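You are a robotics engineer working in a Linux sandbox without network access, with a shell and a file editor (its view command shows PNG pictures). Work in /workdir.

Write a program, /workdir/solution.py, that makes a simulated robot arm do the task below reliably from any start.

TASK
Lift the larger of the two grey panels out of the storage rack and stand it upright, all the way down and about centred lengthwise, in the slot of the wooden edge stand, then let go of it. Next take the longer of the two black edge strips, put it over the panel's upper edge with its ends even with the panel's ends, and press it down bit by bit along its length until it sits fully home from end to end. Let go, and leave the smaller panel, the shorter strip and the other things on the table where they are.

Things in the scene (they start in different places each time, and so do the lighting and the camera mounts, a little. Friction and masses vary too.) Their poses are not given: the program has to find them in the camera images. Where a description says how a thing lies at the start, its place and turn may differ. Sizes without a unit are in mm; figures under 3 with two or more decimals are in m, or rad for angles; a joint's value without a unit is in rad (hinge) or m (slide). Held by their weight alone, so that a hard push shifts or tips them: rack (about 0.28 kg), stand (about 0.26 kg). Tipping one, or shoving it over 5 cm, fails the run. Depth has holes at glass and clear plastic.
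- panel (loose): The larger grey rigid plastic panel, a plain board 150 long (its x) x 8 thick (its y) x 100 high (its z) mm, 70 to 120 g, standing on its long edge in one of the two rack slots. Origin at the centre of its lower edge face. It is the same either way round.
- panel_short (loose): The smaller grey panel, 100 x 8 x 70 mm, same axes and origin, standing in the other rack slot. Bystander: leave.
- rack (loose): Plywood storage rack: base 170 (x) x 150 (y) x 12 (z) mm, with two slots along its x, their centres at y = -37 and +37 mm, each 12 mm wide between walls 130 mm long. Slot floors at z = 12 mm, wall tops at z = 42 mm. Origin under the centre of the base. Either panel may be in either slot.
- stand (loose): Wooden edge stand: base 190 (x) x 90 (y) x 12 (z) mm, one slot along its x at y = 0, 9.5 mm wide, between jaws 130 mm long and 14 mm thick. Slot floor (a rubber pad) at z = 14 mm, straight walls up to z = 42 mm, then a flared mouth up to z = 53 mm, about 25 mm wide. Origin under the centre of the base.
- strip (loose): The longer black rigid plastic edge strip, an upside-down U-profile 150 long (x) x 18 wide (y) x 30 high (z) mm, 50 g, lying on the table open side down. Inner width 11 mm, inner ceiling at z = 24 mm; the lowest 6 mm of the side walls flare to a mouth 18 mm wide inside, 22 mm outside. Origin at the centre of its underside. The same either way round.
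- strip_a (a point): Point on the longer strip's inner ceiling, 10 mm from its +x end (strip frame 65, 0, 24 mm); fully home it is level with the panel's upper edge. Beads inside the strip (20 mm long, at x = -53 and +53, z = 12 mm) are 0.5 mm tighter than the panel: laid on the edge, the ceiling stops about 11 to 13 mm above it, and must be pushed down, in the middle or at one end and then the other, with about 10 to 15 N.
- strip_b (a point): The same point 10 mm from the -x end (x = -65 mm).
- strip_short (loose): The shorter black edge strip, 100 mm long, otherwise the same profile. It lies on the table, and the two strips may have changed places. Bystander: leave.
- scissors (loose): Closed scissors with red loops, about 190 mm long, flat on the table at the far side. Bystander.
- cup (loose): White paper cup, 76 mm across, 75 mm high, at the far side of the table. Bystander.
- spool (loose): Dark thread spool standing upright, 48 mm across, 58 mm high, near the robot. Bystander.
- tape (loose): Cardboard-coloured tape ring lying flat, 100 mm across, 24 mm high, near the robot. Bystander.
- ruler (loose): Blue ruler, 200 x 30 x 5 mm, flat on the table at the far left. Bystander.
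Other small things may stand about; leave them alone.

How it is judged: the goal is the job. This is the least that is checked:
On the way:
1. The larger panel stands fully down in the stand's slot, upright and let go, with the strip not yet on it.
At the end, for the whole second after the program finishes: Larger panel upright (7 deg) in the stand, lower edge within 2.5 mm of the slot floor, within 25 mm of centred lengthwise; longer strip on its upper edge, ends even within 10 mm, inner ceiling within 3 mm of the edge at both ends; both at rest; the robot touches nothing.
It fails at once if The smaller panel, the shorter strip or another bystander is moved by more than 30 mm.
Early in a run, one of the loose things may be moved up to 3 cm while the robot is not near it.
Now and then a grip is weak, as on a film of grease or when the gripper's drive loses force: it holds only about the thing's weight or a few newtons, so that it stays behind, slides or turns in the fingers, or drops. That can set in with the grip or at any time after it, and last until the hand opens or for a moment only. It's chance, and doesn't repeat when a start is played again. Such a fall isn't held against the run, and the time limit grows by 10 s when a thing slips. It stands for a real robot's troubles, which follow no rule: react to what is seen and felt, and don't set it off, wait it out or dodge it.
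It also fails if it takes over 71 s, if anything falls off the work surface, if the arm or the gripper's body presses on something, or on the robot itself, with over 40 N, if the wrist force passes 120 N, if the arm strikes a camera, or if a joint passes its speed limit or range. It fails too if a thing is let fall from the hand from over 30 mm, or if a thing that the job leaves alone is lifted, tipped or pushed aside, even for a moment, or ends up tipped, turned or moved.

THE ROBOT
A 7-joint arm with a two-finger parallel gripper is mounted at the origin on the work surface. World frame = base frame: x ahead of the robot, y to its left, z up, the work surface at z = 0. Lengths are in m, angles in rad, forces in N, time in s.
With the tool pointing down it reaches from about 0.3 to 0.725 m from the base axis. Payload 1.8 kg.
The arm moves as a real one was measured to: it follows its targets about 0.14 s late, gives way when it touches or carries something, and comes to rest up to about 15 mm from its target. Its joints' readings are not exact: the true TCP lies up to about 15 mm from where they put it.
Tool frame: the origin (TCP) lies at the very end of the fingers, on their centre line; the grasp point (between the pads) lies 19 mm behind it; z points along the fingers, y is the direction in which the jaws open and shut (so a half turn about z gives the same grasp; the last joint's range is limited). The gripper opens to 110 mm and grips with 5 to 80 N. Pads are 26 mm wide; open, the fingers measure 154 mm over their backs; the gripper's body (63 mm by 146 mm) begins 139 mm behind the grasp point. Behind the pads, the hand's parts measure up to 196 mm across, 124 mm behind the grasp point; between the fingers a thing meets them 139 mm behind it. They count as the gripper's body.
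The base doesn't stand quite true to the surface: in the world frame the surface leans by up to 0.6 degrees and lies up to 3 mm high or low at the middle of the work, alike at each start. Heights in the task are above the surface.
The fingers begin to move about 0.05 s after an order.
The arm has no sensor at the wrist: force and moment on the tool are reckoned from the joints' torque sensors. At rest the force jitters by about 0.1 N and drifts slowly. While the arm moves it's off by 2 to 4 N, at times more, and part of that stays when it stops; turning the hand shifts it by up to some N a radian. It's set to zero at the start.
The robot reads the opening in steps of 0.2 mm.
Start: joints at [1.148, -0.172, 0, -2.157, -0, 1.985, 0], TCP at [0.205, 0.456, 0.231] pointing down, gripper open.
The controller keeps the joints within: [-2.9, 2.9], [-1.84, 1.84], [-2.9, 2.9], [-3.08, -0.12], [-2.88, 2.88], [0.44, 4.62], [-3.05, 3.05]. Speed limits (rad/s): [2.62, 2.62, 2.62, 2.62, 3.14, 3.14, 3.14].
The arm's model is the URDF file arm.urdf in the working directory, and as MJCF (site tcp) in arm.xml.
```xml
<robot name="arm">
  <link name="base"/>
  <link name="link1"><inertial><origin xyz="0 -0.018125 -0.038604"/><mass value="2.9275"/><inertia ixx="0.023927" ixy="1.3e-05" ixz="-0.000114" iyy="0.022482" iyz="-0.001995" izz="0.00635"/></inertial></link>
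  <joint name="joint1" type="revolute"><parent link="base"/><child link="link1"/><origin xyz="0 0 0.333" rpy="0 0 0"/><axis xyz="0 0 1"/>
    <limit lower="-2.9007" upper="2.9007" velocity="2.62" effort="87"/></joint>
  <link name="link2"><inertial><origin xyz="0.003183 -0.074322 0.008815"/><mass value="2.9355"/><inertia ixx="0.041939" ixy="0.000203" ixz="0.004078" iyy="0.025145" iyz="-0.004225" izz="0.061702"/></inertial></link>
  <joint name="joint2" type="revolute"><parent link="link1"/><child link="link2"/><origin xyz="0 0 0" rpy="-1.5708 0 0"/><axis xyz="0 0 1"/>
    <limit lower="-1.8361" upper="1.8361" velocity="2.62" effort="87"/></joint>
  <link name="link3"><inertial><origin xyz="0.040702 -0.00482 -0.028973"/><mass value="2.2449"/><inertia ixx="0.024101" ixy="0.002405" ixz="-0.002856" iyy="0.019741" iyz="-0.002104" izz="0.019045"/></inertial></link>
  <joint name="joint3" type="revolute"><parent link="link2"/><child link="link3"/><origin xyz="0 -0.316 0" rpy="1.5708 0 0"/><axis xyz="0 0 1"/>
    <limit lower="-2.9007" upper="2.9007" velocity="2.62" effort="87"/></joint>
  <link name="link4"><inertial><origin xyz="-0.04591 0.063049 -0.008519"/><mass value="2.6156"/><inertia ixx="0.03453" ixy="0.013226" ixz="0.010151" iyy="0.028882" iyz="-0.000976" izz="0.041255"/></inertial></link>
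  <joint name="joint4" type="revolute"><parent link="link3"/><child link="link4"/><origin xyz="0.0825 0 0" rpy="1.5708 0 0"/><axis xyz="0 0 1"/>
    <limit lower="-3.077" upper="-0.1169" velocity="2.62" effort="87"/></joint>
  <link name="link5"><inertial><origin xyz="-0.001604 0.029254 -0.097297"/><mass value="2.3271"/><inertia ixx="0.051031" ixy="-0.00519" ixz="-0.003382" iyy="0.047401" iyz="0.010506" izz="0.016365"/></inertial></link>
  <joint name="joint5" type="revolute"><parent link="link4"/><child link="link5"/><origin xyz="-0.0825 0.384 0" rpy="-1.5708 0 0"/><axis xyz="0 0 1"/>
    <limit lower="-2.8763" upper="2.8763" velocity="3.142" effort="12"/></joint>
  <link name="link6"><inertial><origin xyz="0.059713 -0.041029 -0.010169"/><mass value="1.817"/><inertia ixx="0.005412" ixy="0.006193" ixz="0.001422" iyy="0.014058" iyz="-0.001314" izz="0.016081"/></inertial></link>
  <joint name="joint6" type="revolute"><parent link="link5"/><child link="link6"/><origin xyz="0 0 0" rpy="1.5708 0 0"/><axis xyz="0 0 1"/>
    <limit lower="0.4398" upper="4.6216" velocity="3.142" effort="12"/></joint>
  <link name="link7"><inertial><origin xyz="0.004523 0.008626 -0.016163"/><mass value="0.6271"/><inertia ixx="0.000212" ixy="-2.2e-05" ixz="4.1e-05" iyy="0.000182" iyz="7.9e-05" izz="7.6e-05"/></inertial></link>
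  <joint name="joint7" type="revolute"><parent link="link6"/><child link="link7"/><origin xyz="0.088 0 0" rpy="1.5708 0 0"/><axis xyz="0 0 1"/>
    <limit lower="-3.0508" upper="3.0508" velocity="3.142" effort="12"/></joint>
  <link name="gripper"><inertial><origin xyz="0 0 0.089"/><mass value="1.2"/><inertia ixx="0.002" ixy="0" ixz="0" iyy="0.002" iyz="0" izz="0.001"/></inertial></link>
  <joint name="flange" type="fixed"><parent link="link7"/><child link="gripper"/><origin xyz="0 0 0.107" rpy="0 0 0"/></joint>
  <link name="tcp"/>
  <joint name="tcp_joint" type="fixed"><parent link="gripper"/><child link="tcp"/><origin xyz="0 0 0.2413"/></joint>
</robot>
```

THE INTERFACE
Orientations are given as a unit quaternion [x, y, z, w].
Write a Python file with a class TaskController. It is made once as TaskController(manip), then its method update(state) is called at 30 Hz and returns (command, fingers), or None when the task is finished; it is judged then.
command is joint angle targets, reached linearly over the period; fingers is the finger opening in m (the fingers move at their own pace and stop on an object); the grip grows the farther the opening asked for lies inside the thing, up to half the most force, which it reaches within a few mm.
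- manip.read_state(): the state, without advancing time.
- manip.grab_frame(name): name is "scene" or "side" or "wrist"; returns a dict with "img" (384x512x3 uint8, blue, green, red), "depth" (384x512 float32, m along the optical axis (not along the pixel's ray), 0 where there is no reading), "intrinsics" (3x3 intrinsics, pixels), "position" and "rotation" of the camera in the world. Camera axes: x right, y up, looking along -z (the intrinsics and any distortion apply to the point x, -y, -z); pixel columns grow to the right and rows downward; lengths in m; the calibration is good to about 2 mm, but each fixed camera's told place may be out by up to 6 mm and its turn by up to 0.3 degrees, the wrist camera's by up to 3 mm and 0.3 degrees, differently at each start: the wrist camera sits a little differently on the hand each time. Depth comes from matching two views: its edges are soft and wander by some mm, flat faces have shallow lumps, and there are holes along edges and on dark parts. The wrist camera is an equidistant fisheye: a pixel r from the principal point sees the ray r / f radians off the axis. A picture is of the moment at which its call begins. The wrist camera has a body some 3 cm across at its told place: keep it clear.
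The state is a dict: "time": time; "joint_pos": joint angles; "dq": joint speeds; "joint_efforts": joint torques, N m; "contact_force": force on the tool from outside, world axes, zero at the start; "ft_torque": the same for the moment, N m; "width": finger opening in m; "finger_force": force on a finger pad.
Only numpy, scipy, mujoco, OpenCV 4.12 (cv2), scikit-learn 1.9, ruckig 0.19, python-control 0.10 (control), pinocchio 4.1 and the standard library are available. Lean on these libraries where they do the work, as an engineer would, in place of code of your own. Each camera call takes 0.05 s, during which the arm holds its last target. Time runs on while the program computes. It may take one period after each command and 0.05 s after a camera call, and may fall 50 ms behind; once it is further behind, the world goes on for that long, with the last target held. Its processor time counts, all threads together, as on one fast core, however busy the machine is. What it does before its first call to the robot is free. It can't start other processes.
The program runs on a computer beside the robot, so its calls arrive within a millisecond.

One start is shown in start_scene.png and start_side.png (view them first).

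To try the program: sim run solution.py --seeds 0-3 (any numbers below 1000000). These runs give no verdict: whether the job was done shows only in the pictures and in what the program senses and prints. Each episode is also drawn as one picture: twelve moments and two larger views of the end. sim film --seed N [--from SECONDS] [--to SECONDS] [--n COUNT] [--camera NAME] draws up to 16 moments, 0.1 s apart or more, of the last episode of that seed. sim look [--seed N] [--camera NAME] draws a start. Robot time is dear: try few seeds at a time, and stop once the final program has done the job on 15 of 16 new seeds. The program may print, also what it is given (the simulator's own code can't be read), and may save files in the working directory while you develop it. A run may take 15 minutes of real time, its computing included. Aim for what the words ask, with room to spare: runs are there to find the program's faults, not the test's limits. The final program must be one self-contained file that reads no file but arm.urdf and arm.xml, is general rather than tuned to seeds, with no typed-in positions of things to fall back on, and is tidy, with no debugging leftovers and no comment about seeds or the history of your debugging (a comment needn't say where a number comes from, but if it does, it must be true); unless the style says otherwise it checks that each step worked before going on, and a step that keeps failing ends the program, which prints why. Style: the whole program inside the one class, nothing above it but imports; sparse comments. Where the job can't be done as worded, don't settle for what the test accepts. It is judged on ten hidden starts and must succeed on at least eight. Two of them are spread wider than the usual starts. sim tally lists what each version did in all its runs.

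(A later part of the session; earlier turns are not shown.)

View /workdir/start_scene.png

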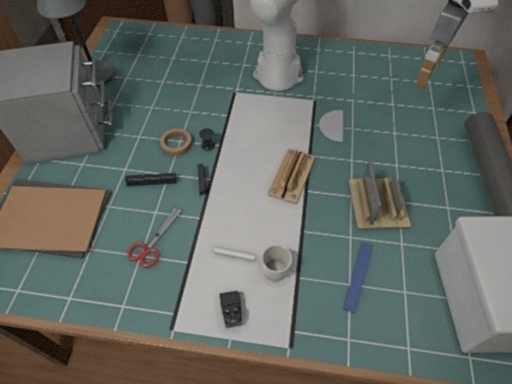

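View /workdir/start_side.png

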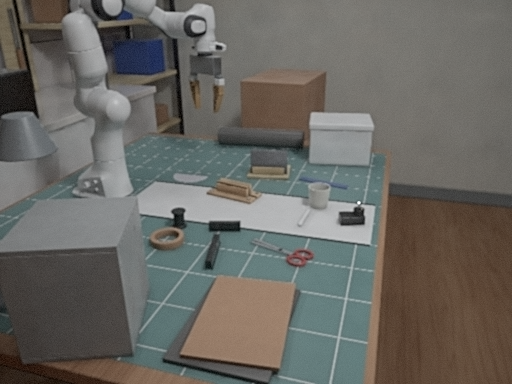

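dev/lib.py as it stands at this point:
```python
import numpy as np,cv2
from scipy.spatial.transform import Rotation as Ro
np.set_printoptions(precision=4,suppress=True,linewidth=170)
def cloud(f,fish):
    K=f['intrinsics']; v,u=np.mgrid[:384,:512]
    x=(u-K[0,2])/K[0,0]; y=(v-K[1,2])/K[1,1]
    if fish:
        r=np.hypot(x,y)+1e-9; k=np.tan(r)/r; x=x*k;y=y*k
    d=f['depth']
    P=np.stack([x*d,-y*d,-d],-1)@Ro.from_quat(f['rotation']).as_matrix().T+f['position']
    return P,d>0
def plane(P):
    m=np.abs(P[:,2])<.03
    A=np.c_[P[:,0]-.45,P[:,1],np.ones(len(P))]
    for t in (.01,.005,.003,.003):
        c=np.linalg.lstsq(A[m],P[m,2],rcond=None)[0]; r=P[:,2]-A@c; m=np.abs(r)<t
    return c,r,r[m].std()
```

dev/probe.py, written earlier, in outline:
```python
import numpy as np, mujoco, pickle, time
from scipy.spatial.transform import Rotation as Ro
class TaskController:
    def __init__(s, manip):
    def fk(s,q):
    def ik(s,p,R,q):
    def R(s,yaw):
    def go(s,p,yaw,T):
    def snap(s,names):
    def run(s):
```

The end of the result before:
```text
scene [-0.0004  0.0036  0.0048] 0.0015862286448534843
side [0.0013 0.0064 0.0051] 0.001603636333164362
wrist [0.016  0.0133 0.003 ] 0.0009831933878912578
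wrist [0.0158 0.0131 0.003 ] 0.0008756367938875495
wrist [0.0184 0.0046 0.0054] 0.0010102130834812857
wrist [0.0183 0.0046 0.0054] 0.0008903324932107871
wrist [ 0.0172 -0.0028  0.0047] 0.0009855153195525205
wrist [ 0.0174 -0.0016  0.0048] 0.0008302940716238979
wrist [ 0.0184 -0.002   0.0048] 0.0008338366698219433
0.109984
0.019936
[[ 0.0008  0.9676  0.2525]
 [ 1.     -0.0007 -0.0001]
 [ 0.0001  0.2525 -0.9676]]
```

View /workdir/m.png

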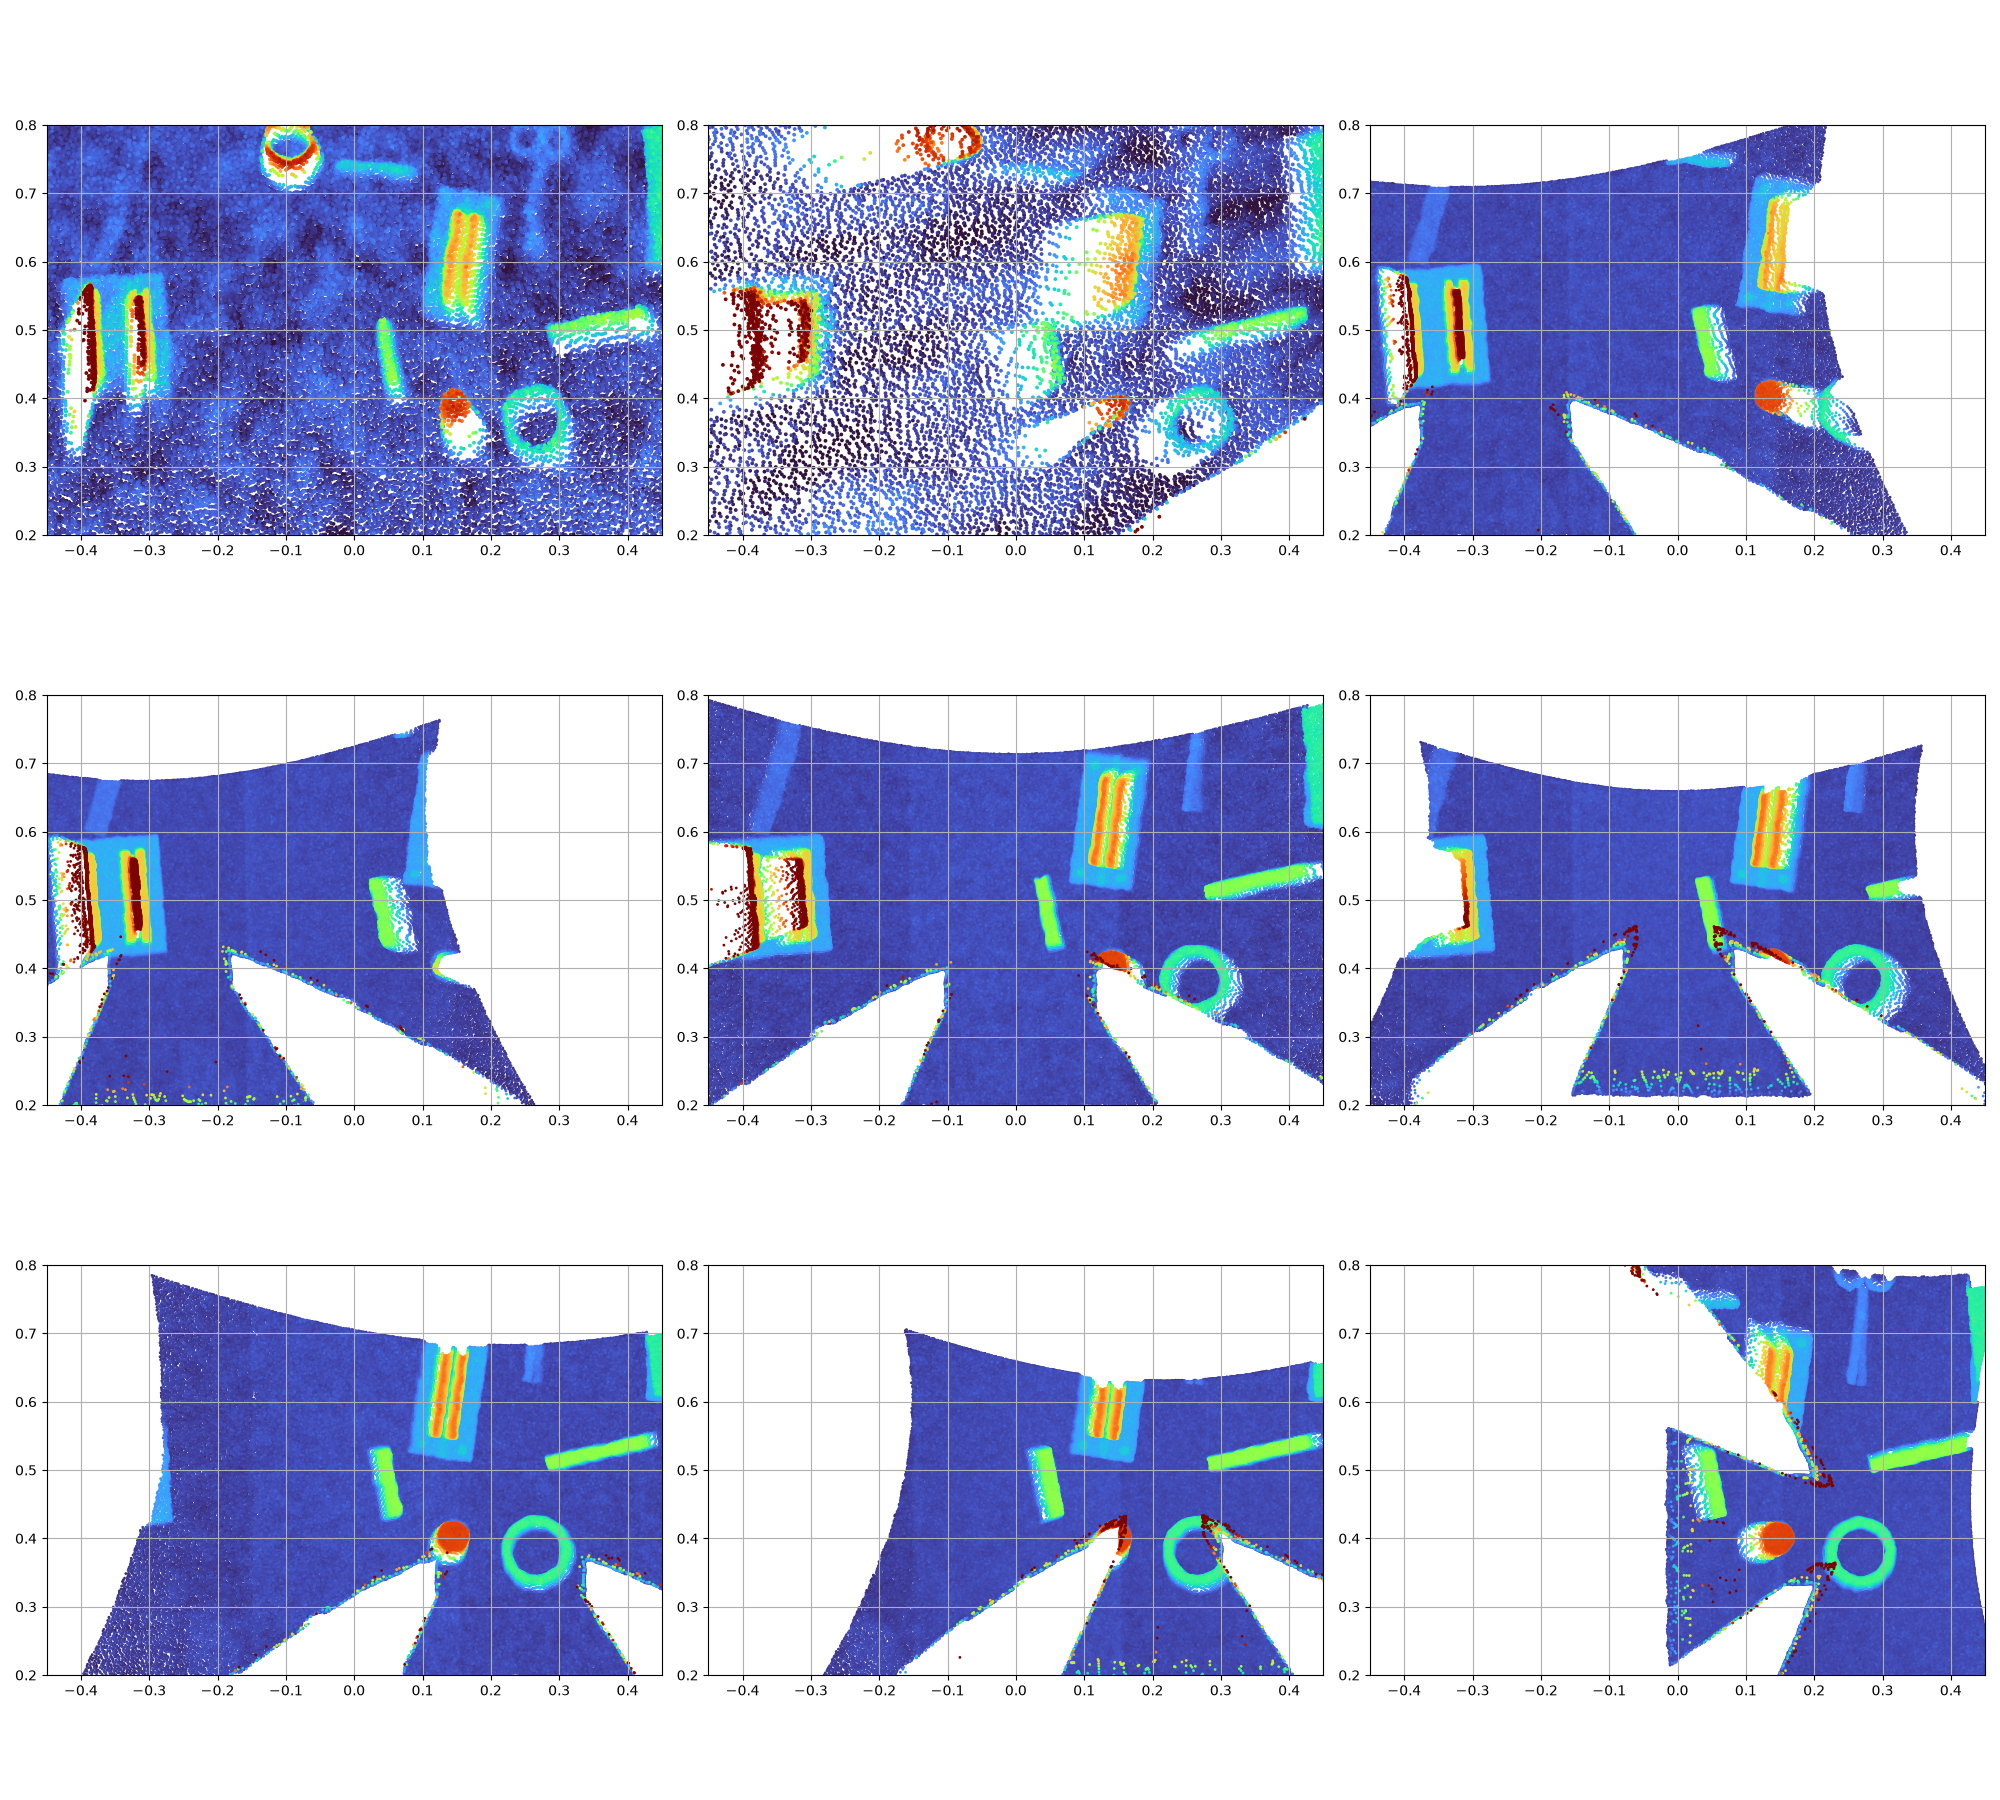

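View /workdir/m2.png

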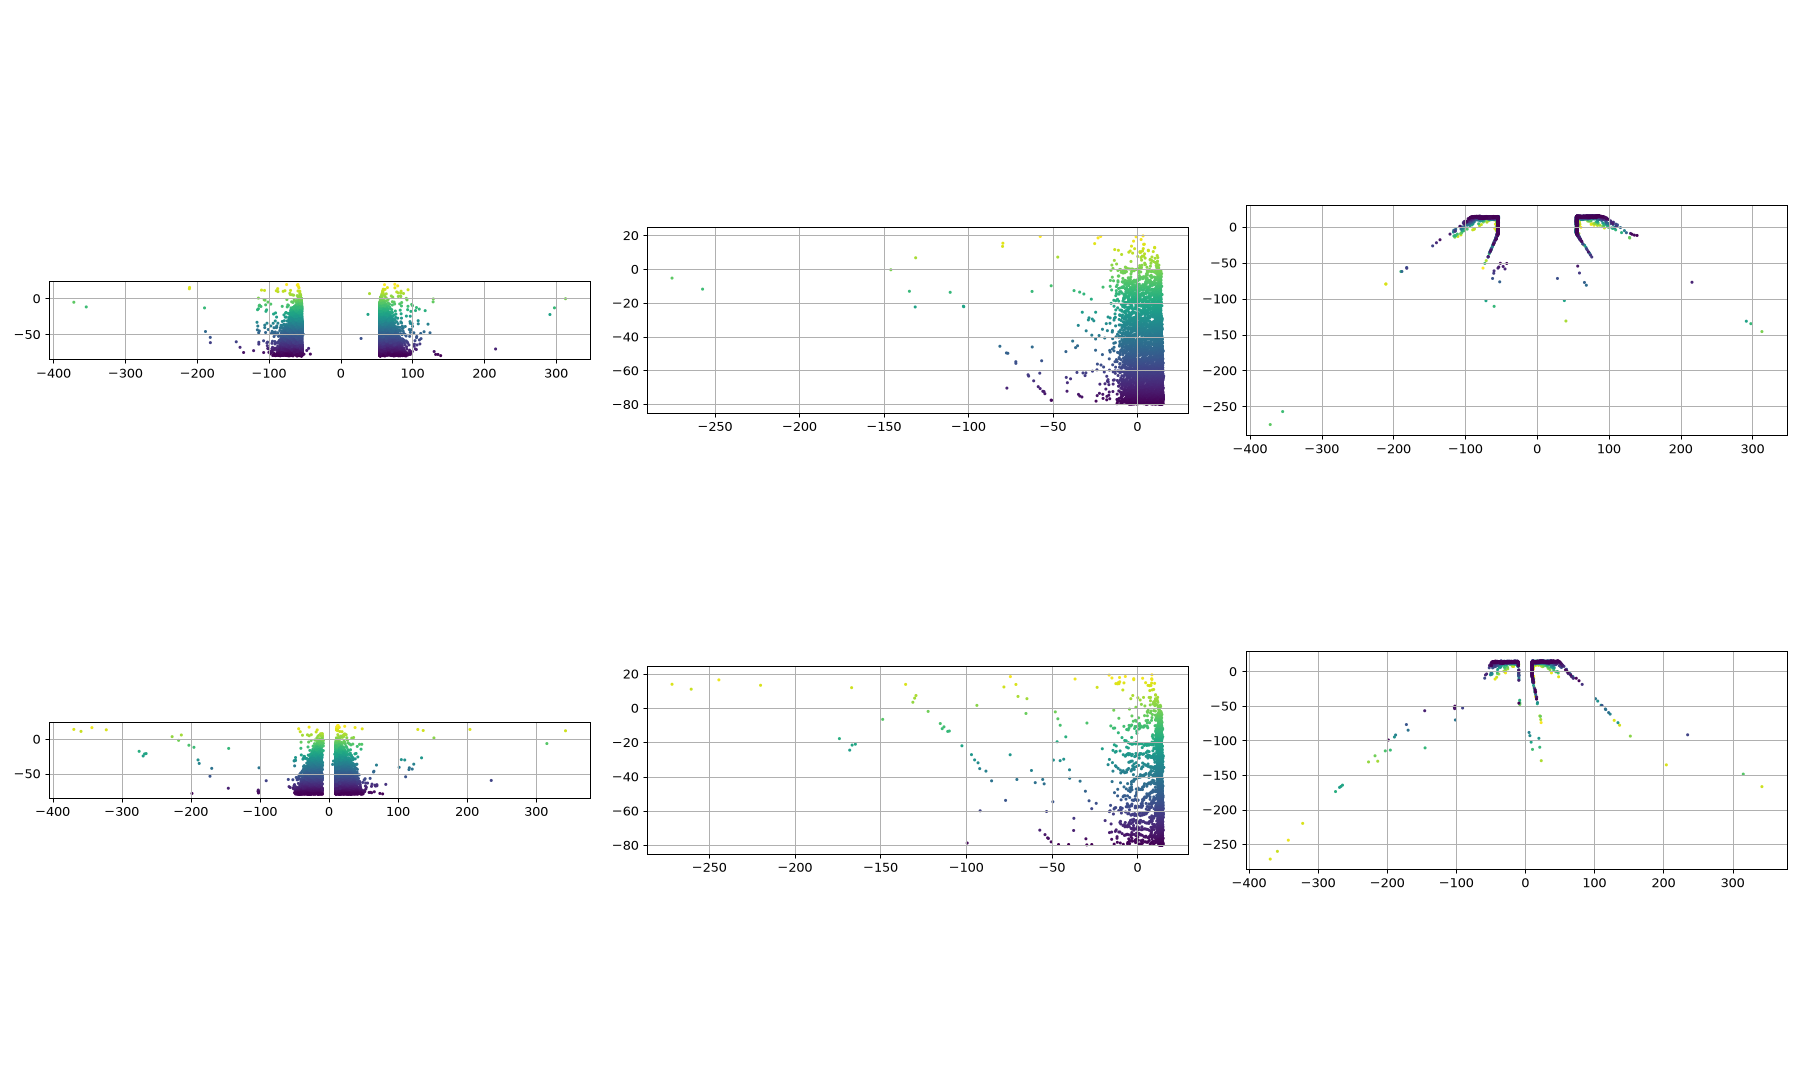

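```bash
cd /workdir; cat > dev/v3.py <<'E'
import pickle,sys
from lib import *
import matplotlib; matplotlib.use('Agg'); import matplotlib.pyplot as plt
log,fr=pickle.load(open(sys.argv[1],'rb'))
t=np.array([s['time'] for s,_ in log]); q=np.array([s['joint_pos'] for s,_ in log]); c=np.array([x for _,x in log]); dq=np.array([s['dq'] for s,_ in log])
F=np.array([s['contact_force'] for s,_ in log]); W=np.array([s['width'] for s,_ in log])
fig,ax=plt.subplots(9,1,figsize=(18,20))
for j in range(7):
    e=np.r_[0,c[:-1,j]-q[1:,j]]
    m=abs(dq[:,j])>.02
    if m.sum()>5:
        A=np.c_[dq[:,j],np.sign(dq[:,j]),np.gradient(dq[:,j],t),np.ones(len(t))]; k=np.linalg.lstsq(A[m],e[m],rcond=None)[0]; print(j,k,(e-A@k)[m].std())
        ax[j].plot(t,e-k[0]*dq[:,j]-k[2]*A[:,2])
    ax[j].plot(t,e); ax[j].plot(t,dq[:,j]*.03); ax[j].set_ylim(-.03,.03); ax[j].grid()
ax[7].plot(t,F); ax[8].plot(t,W)
plt.tight_layout(); plt.savefig('m.png',dpi=90)
E
python dev/v3.py data/probe*
```

View /workdir/m.png

```text
0 [ 0.1201  0.0118  0.0108 -0.0118] 0.0031416990166944613
1 [ 0.1882  0.0102  0.0211 -0.0146] 0.009197088695030768
2 [ 0.5187 -0.0085  0.011   0.016 ] 0.0030512180221333425
3 [0.0673 0.0255 0.0127 0.0013] 0.01081782196850361
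5 [ 0.1207  0.0147  0.0092 -0.0014] 0.007173797492337168
6 [0.135  0.0176 0.0049 0.0043] 0.007216192715667628
```

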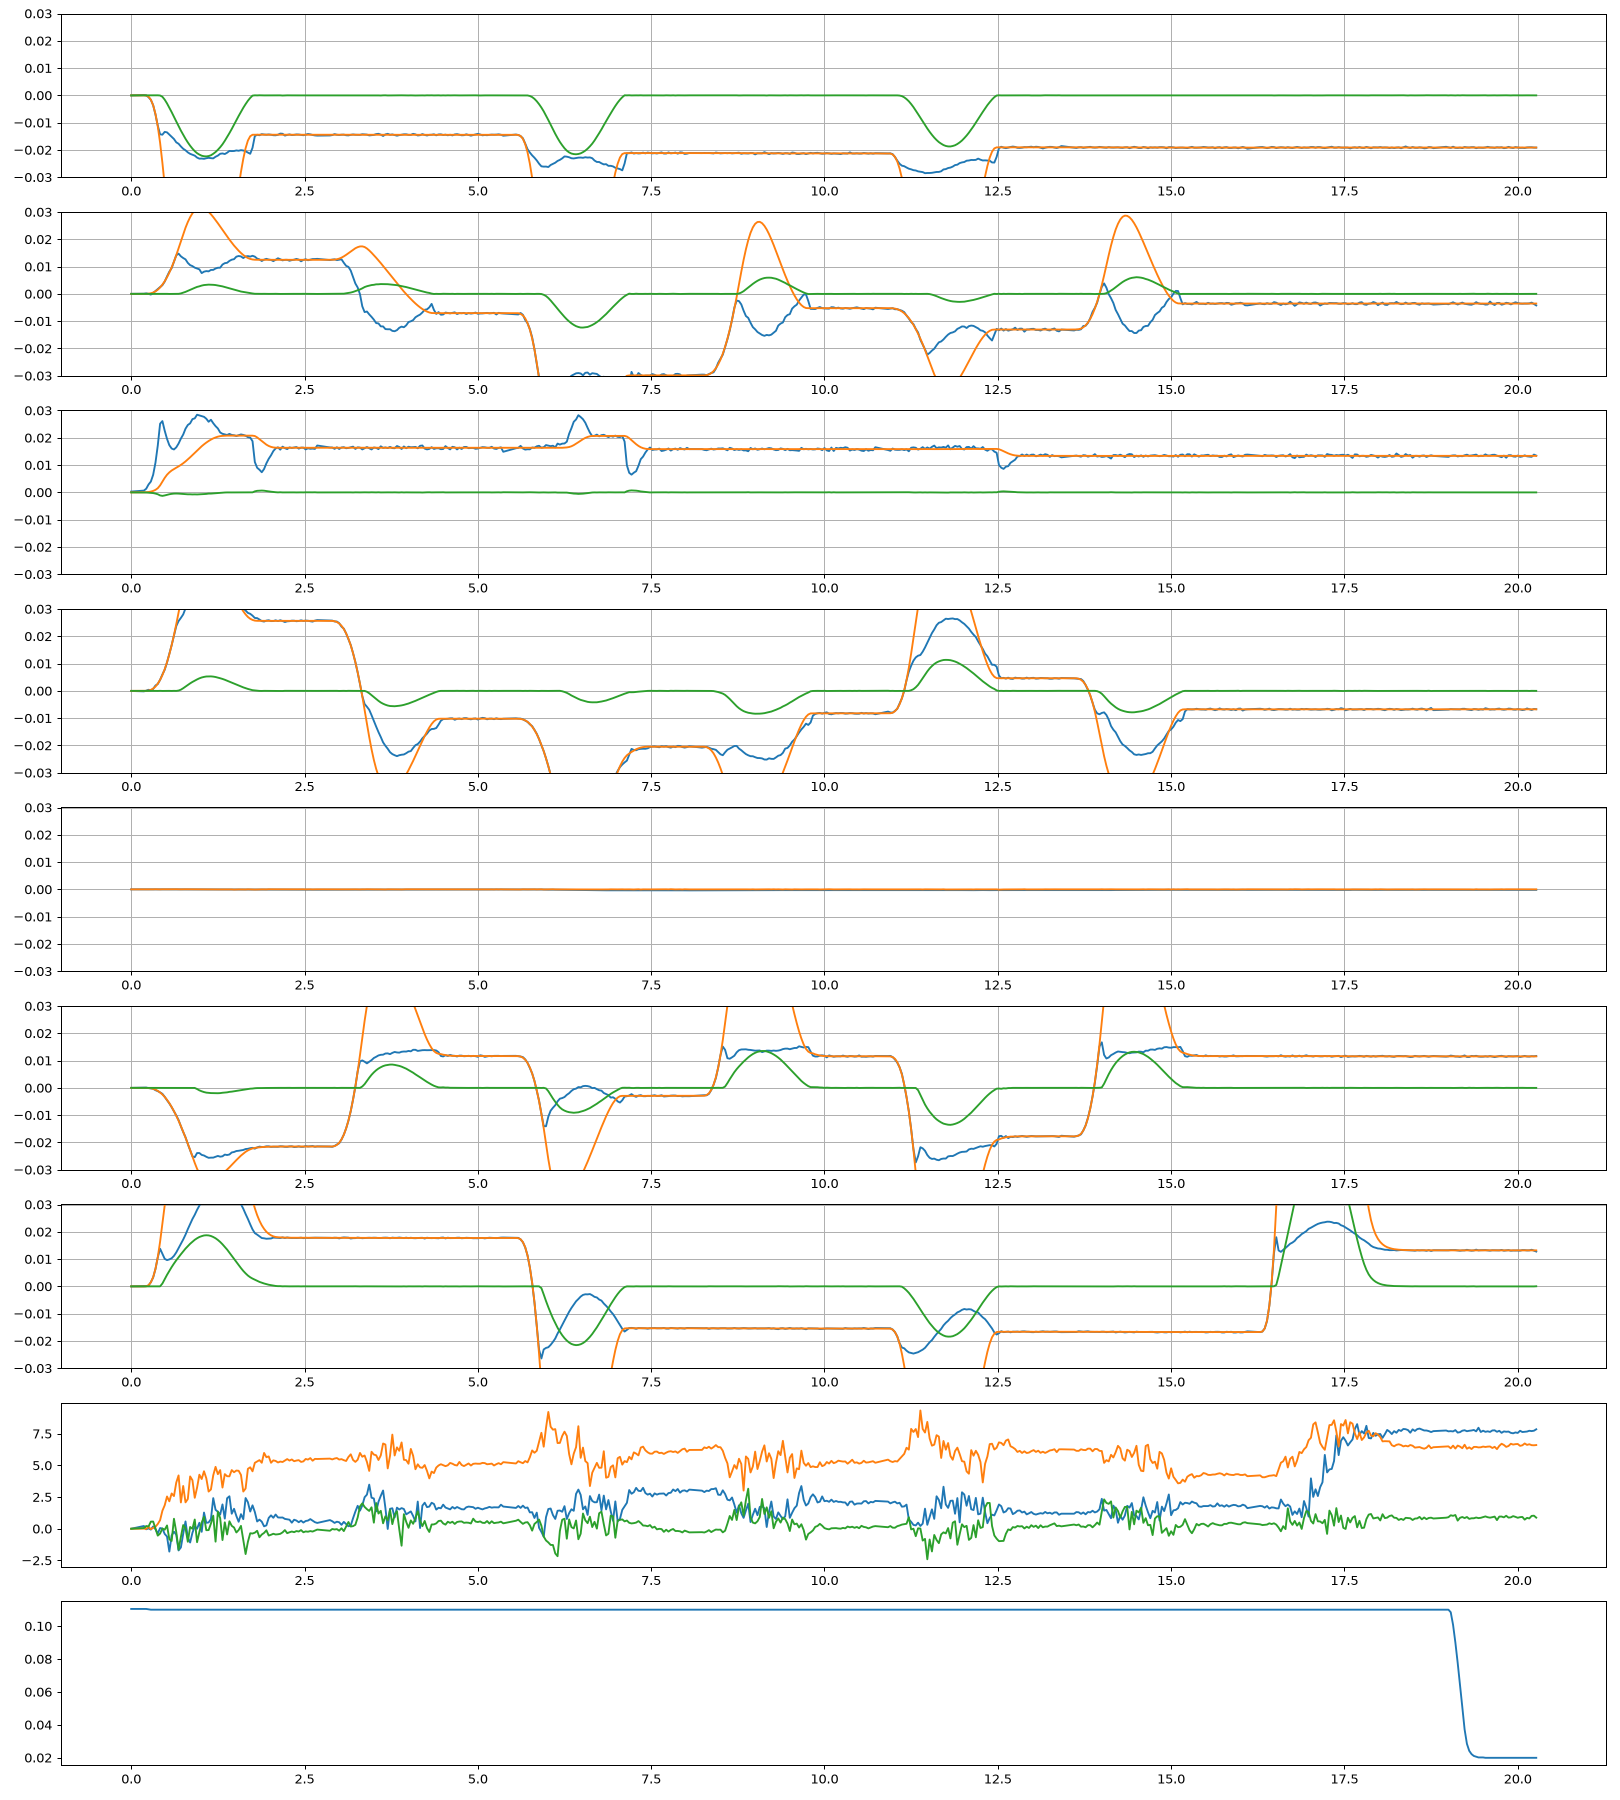

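```bash
cd /workdir; cat > dev/id.py <<'E'
import pickle,sys,mujoco
from lib import *
log,fr=pickle.load(open(sys.argv[1],'rb'))
t=np.array([s['time'] for s,_ in log]); q=np.array([s['joint_pos'] for s,_ in log]); c=np.array([x for _,x in log]); dq=np.array([s['dq'] for s,_ in log]); tau=np.array([s['joint_efforts'] for s,_ in log])
m=mujoco.MjModel.from_xml_path('arm.xml'); d=mujoco.MjData(m); ddq=np.gradient(dq,t,axis=0)
for site in (0,1):
  A=[];b=[];res=[]
  for i in range(1,len(t)-1):
    d.qpos[:]=q[i]; d.qvel[:]=dq[i]; d.qacc[:]=ddq[i]; mujoco.mj_inverse(m,d); ti=d.qfrc_inverse.copy()
    J=np.zeros((6,7)); mujoco.mj_jac(m,d,J[:3],J[3:],d.site_xpos[0] if site else d.xpos[-1],m.nbody-1)
    d.qvel[:]=0;d.qacc[:]=0; mujoco.mj_inverse(m,d); g=d.qfrc_inverse.copy()
    e=c[i-1]-q[i]; res.append(tau[i]-ti)
    Kq=np.array([40,30,50,25,35,25,10.]);Kd=np.array([4,6,5,5,3,2,1.])
    for j in range(7):
        if abs(dq[i,j])>.03:
            r=np.zeros(6+14); r[0]=(J[:3].T@J[:3]@e)[j]; r[1]=(J[3:].T@J[3:]@e)[j]; r[2]=-(J[:3].T@J[:3]@dq[i])[j]; r[3]=-(J[3:].T@J[3:]@dq[i])[j]
            r[4]=-Kd[j]*dq[i,j]; r[6+j]=-np.sign(dq[i,j]); r[13+j]=-dq[i,j]*0; r[5]=-(ti-g)[j]
            A.append(r); b.append(-Kq[j]*e[j])
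  A=np.array(A);b=np.array(b); k=np.linalg.lstsq(A,b,rcond=None)[0]; print(k,(A@k-b).std(),b.std())
print(np.array(res)[::40])
E
python dev/id.py data/probe*
```

```text
[-27.5374   3.1393 -11.4018   0.574    1.4022   0.2282   1.3799   0.1057  -0.597   -0.0388   0.       0.356    0.1331   0.       0.       0.       0.       0.
   0.       0.    ] 0.2750517471537715 1.5428147014390416
[11.4557  5.6366 -6.3099  0.9461  1.3817  0.3169  1.415   0.1473 -0.5089  0.0683 -0.      0.377   0.1727  0.      0.      0.      0.      0.      0.      0.    ] 0.2715269762544732 1.5428147014390416
[[ 0.2048 -0.2713  0.2448 -0.1225  0.01   -0.0902  0.0033]
 [-3.2888 -0.3477 -2.0756  0.5378 -1.1461 -1.1441  0.1179]
 [-2.65   -0.2004 -1.3052  0.4176 -0.8568 -1.3085  0.1797]
 [-1.8483  0.6986 -0.4684 -2.5952 -0.3938 -0.8537  0.2699]
 [-3.0071 -1.2623 -1.3952 -1.8168 -0.8539 -0.9063 -0.1363]
 [-3.4143 -2.7229 -1.7514 -1.2934 -1.3459 -1.0196 -0.6471]
 [-2.8752 -1.0035 -1.0324 -1.324  -0.9956 -0.2269 -0.4053]
 [-3.3915  0.0611 -1.5813 -1.7063 -1.0578 -0.2656 -0.578 ]
 [-4.1285 -2.1199 -2.3178  0.4121 -1.324  -0.7846 -0.5657]
 [-3.7973 -1.9505 -2.2808  1.555  -1.528   0.0011 -0.6327]
 [-3.6979  0.1953 -2.2378  0.1333 -1.4657  0.8261 -0.6352]
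 [-3.263  -0.1004 -1.7248 -0.3402 -0.9001  0.343  -0.5211]
 [-5.0394  0.1679 -3.356  -0.2639 -1.6142  0.5824 -0.1464]
 [-5.5473  0.5138 -3.8097 -2.3431 -1.6293 -0.6788 -0.2454]
 [-5.639   0.5209 -3.8706 -2.3854 -1.5769 -0.6685 -0.2056]]
```

```bash
cd /workdir; cat > dev/arm.py <<'E'
import mujoco,numpy as np
class Arm:
    def __init__(s,p,q0):
        s.m=mujoco.MjModel.from_xml_path('/workdir/arm.xml'); s.m.opt.timestep=1/300; s.m.opt.gravity[:]=0; s.m.opt.integrator=3
        s.Kq=np.array([40,30,50,25,35,25,10.])*p[0]; s.m.dof_damping[:]=np.array([4,6,5,5,3,2,1.])*p[1]
        s.Kx=np.r_[[p[2]]*3,[p[3]]*3]; s.Dx=np.r_[[p[4]]*3,[p[5]]*3]; s.m.dof_frictionloss[:]=p[6:13]; s.m.dof_solimp[:,:2]=.9999; s.m.dof_solref[:,0]=.007
        s.d=mujoco.MjData(s.m); s.d.qpos[:]=q0; s.c=q0.copy(); s.J=np.zeros((6,7)); s.Js=np.zeros((6,7)); s.ext=None; s.b=np.zeros(7)
    def step(s,c,T=1/30):
        n=round(T*300); c0=s.c; d=s.d;J=s.J
        for i in range(n):
            cc=c0+(c-c0)*min(1,(i+1)/10)
            mujoco.mj_step1(s.m,d); mujoco.mj_jac(s.m,d,J[:3],J[3:],d.xpos[7],s.m.nbody-1)
            e=cc-d.qpos
            d.qfrc_applied[:]=s.Kq*e+J.T@(s.Kx*(J@e)-s.Dx*(J@d.qvel))+d.qfrc_bias+s.b
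            if s.ext is not None:
                mujoco.mj_jacSite(s.m,d,s.Js[:3],s.Js[3:],0); s.F=s.ext(d.site_xpos[0],s.Js[:3]@d.qvel); d.qfrc_applied[:]+=s.Js[:3].T@s.F
            mujoco.mj_step2(s.m,d)
        s.c=c.copy(); return d.qpos.copy()
E
cat > dev/id2.py <<'E'
import pickle,sys
from lib import *
from arm import Arm
from scipy.optimize import least_squares
log,fr=pickle.load(open(sys.argv[1],'rb'))
t=np.array([s['time'] for s,_ in log]); q=np.array([s['joint_pos'] for s,_ in log]); c=np.array([x for _,x in log])
def f(x):
    a=Arm(np.exp(x),q[0]); return np.array([a.step(c[i],1/30 if i==0 else t[i+1]-t[i])-q[i+1] for i in range(len(t)-1)]).ravel()
x=np.log([1,1,400,15,37,2,1,1,1,1,.7,.5,.3]); print(f(x).std())
r=least_squares(lambda y:np.r_[f(y),.01*(y-x)],x,diff_step=1e-2,max_nfev=15); print(np.exp(r.x),f(r.x).reshape(-1,7).std(0))
E
time python dev/id2.py data/probe*
```

```text
0.010695837520798706
[  0.6673   0.8409 331.1431   4.0647  38.096    0.7025   1.4718   0.8502   0.5644   0.8423   0.701    0.1982   0.1663] [0.0014 0.0052 0.002  0.0027 0.0001 0.0032 0.0017]

real	0m16.777s
user	0m19.534s
sys	0m0.083s
```

```bash
cd /workdir; cat > dev/tune.py <<'E'
import sys; sys.path.insert(0,'dev')
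from lib import *
from arm import Arm
from probe import TaskController as T
import mujoco
from multiprocessing import Pool
k=T(None)
P=np.array([0.67,0.84,331,4,38,0.7,1.47,0.85,0.56,0.84,0.7,0.25,0.17])
def traj():
    q=np.array([0,0,0,-2.1,0,2.,0]); W=[((.5,.3,.2),0,.3),((.52,.32,.2),.1,.6),((.52,.32,.1),.1,1.),((.52,.32,.2),.1,.8),((.6,-.1,.2),-.4,1.5),((.602,-.103,.2),-.41,.3),((.602,-.103,.14),-.41,1.5)]
    Q=[];S=[];p0=np.array(W[0][0]);y0=0
    for p,y,Tm in W:
        n=int(Tm*30);p=np.array(p)
        for i in range(n+21):
            u=min(1,(i+1)/n);s=10*u**3-15*u**4+6*u**5; q=k.ik(p0+(p-p0)*s,k.R(y0+(y-y0)*s),q);Q.append(q);S.append(i-n)
        p0,y0=p,y
    return np.array(Q),np.array(S)
Q,S=traj()
def run(g,p,delay=0):
    kp,ki,kd,fr,e0,lead,acc=g
    a=Arm(p,Q[0]); a.b=np.array([0,-.5,0,-.3,0,.1,0]); q=Q[0].copy(); I=np.zeros(7); E=[]; buf=[Q[0]]*delay; V=[]
    for i in range(1,len(Q)-1):
        e=Q[i-1]-q; v=(Q[i]-Q[i-1])*30; ac=(Q[i+1]-2*Q[i]+Q[i-1])*900; dq=a.d.qvel.copy()
        I=np.clip(I+ki*np.clip(e,-.004,.004)/30,-.04,.04)
        u=Q[i]+lead*v+acc*ac+kp*e+I+kd*(v-dq)+fr*np.tanh(v/.02+e/e0)
        buf.append(u); q=a.step(buf.pop(0)); p1,R1=k.fk(q);p2,R2=k.fk(Q[i]); E.append(np.r_[(p1-p2)*1e3,Ro.from_matrix(R1@R2.T).as_rotvec(degrees=True)]);V.append(np.abs(dq).max())
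    E=np.array(E); s=S[1:-1]; n=np.linalg.norm(E[:,:3],axis=1); r=np.linalg.norm(E[:,3:],axis=1)
    return np.array([n[s<0].mean(),n.max(),n[s==6].mean(),n[s>14].mean(),r[s>14].mean(),np.array(V)[s>14].mean()*100])
def job(g):
    P2=P.copy();P2[6:]*=1.4;P2[:2]=1
    return g,run(g,P),run(g,P2),run(g,P,1)
if __name__=='__main__':
    G=[(kp,ki,kd,fr,e0,.12,.01) for kp in(.5,1.5,3) for ki in (4,12) for kd in(0.03,.12) for fr,e0 in((0,1),(.012,.004),(.012,.0015))]
    for r in Pool(4).map(job,G): print(r[0][:5],*[np.round(x,2) for x in r[1:]])
E
time python dev/tune.py
```

```text
(0.5, 4, 0.03, 0, 1) [ 5.24 13.38  3.65  4.09  0.29  0.87] [ 5.42 13.4   3.94  4.37  0.29  0.87] [ 7.64 22.67  4.07  4.21  0.32  0.92]
(0.5, 4, 0.03, 0.012, 0.004) [ 4.86 17.13  2.66  1.79  0.15  0.34] [ 4.95 14.49  2.97  2.6   0.2   0.36] [ 6.52 24.7   2.58  1.57  0.15  0.81]
(0.5, 4, 0.03, 0.012, 0.0015) [ 4.68 16.24  2.9   2.09  0.18  0.51] [ 4.63 14.65  3.1   2.64  0.21  0.5 ] [ 6.54 25.68  3.03  2.05  0.18  2.01]
(0.5, 4, 0.12, 0, 1) [ 4.42 10.28  3.56  4.02  0.28  0.96] [4.63 9.75 3.82 4.31 0.29 0.98] [ 6.54 17.26  3.95  4.26  0.31  1.  ]
(0.5, 4, 0.12, 0.012, 0.004) [ 4.09 11.61  2.76  2.52  0.21  0.49] [ 3.96 10.37  2.75  2.62  0.19  0.55] [ 5.35 20.03  2.65  2.27  0.19  0.6 ]
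(0.5, 4, 0.12, 0.012, 0.0015) [ 3.74 10.99  2.95  2.7   0.22  0.59] [ 3.84 10.83  3.05  2.77  0.21  0.54] [ 5.21 19.15  3.17  2.64  0.2   0.7 ]
(0.5, 12, 0.03, 0, 1) [ 5.28 18.01  3.31  1.23  0.13  1.53] [ 5.45 17.42  3.35  1.57  0.15  0.97] [ 7.54 18.97  4.61  3.45  0.46  2.58]
(0.5, 12, 0.03, 0.012, 0.004) [ 4.39 14.86  2.55  0.95  0.08  0.58] [ 4.14 14.13  1.91  0.84  0.06  0.26] [ 6.02 18.3   3.03  1.68  0.19  1.75]
(0.5, 12, 0.03, 0.012, 0.0015) [ 4.   15.24  2.4   0.79  0.1   0.87] [ 4.02 14.52  2.26  1.07  0.09  0.44] [ 6.83 19.8   3.95  3.14  0.35  5.05]
(0.5, 12, 0.12, 0, 1) [ 4.96 14.73  3.49  2.78  0.28  1.43] [ 5.25 14.03  3.1   2.43  0.24  1.23] [ 6.25 19.49  3.97  3.01  0.31  1.93]
(0.5, 12, 0.12, 0.012, 0.004) [ 3.49 13.75  2.08  0.36  0.05  0.34] [ 3.49 12.33  1.77  0.51  0.05  0.39] [ 5.02 20.17  2.59  0.73  0.08  0.55]
(0.5, 12, 0.12, 0.012, 0.0015) [ 3.5  11.73  2.4   0.68  0.05  0.2 ] [ 3.3  10.63  1.93  0.66  0.04  0.21] [ 4.89 13.99  3.41  1.63  0.13  1.29]
(1.5, 4, 0.03, 0, 1) [ 3.41 10.33  1.75  1.6   0.13  0.5 ] [ 3.4  10.    2.08  2.21  0.16  0.43] [ 4.96 16.13  2.22  1.43  0.15  0.42]
(1.5, 4, 0.03, 0.012, 0.004) [ 3.13 10.8   1.06  0.7   0.08  0.18] [ 2.86 10.62  1.41  0.91  0.09  0.23] [ 4.43 16.92  1.92  1.32  0.16  2.9 ]
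(1.5, 4, 0.03, 0.012, 0.0015) [ 3.18 12.08  0.96  0.6   0.06  0.49] [ 2.84 11.64  1.14  0.88  0.07  0.3 ] [ 5.9  16.98  3.38  4.36  0.45 10.85]
(1.5, 4, 0.12, 0, 1) [2.92 8.28 1.9  2.19 0.15 0.47] [3.06 7.4  2.17 2.37 0.17 0.51] [ 4.29 12.78  2.12  2.24  0.19  0.5 ]
(1.5, 4, 0.12, 0.012, 0.004) [2.74 9.45 1.47 1.19 0.11 0.27] [2.65 8.04 1.42 1.23 0.1  0.27] [ 3.55 13.11  0.96  0.69  0.1   0.27]
(1.5, 4, 0.12, 0.012, 0.0015) [2.58 9.11 1.37 1.08 0.09 0.29] [2.54 8.06 1.58 1.42 0.11 0.34] [ 3.81 14.17  1.08  0.71  0.07  1.57]
(1.5, 12, 0.03, 0, 1) [ 3.49 12.56  1.23  1.09  0.1   0.45] [ 3.22 12.25  1.01  0.58  0.04  0.33] [ 4.88 16.58  1.96  0.89  0.1   1.3 ]
(1.5, 12, 0.03, 0.012, 0.004) [ 2.86 10.16  1.37  0.58  0.06  0.36] [2.76 9.99 1.36 0.66 0.06 0.56] [ 4.91 13.52  3.05  2.58  0.26  5.95]
(1.5, 12, 0.03, 0.012, 0.0015) [ 3.03 10.5   1.46  0.59  0.07  1.08] [2.65 9.49 1.02 0.35 0.03 0.23] [ 7.42 18.18  5.85  5.97  0.54 11.8 ]
(1.5, 12, 0.12, 0, 1) [ 2.9  10.44  1.69  0.81  0.09  0.53] [3.08 9.58 1.43 0.93 0.1  0.48] [ 4.36 15.77  1.56  0.91  0.11  0.71]
(1.5, 12, 0.12, 0.012, 0.004) [2.58 8.24 1.26 0.52 0.04 0.22] [2.47 7.54 0.95 0.59 0.04 0.24] [ 3.86 10.93  1.97  0.73  0.06  0.89]
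(1.5, 12, 0.12, 0.012, 0.0015) [2.6  8.29 0.81 0.28 0.04 0.2 ] [2.44 8.12 0.97 0.46 0.04 0.16] [ 3.81 10.85  1.65  1.66  0.18  4.67]
(3, 4, 0.03, 0, 1) [2.09 8.19 0.62 0.57 0.08 0.26] [2.2  7.27 0.95 0.82 0.1  0.27] [ 5.82 14.57  3.5   3.22  0.3   7.84]
(3, 4, 0.03, 0.012, 0.004) [2.11 7.91 0.68 0.49 0.06 0.12] [1.85 6.86 0.75 0.65 0.08 0.13] [ 36.21 369.62  48.01  51.53   2.84  71.72]
(3, 4, 0.03, 0.012, 0.0015) [2.01 8.02 0.6  0.31 0.06 0.33] [1.8  8.3  0.73 0.53 0.05 0.12] [ 279.68 1395.25  271.12  280.63   24.68  551.52]
(3, 4, 0.12, 0, 1) [1.86 6.53 0.81 0.79 0.08 0.26] [2.04 5.66 1.16 1.08 0.1  0.28] [2.85 9.88 0.99 0.85 0.1  0.23]
(3, 4, 0.12, 0.012, 0.004) [1.86 6.31 0.62 0.55 0.07 0.13] [1.65 5.87 0.75 0.68 0.08 0.13] [ 3.86 12.29  2.21  1.89  0.16  5.17]
(3, 4, 0.12, 0.012, 0.0015) [1.79 6.7  0.46 0.39 0.04 0.14] [1.61 6.24 0.77 0.61 0.06 0.17] [ 6.29 16.96  4.2   5.87  0.41 14.28]
(3, 12, 0.03, 0, 1) [ 2.15 10.07  0.81  0.6   0.06  0.26] [2.   9.15 0.67 0.52 0.03 0.22] [ 7.55 24.63  3.1   5.8   0.44 11.79]
(3, 12, 0.03, 0.012, 0.004) [2.03 7.78 0.79 0.33 0.04 0.25] [1.82 6.99 0.88 0.52 0.04 0.17] [ 351.3  1446.32  426.12  377.84   33.57  821.19]
(3, 12, 0.03, 0.012, 0.0015) [2.06 7.77 0.69 0.54 0.06 1.09] [1.9  7.49 0.86 0.42 0.03 0.18] [ 53.32 422.1   71.97  59.28   4.01 138.14]
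(3, 12, 0.12, 0, 1) [1.75 7.48 0.6  0.32 0.04 0.19] [1.81 6.75 0.5  0.39 0.03 0.2 ] [ 2.86 10.11  1.16  0.72  0.08  0.46]
(3, 12, 0.12, 0.012, 0.004) [1.77 6.12 0.77 0.45 0.04 0.2 ] [1.64 5.84 0.72 0.53 0.05 0.2 ] [ 5.54 19.27  2.09  4.57  0.3  12.22]
(3, 12, 0.12, 0.012, 0.0015) [1.75 6.35 0.46 0.29 0.04 0.12] [1.58 5.8  0.46 0.33 0.04 0.13] [13.42 29.35  9.98 13.19  0.84 23.98]

real	0m3.038s
user	0m10.451s
sys	0m0.137s
```

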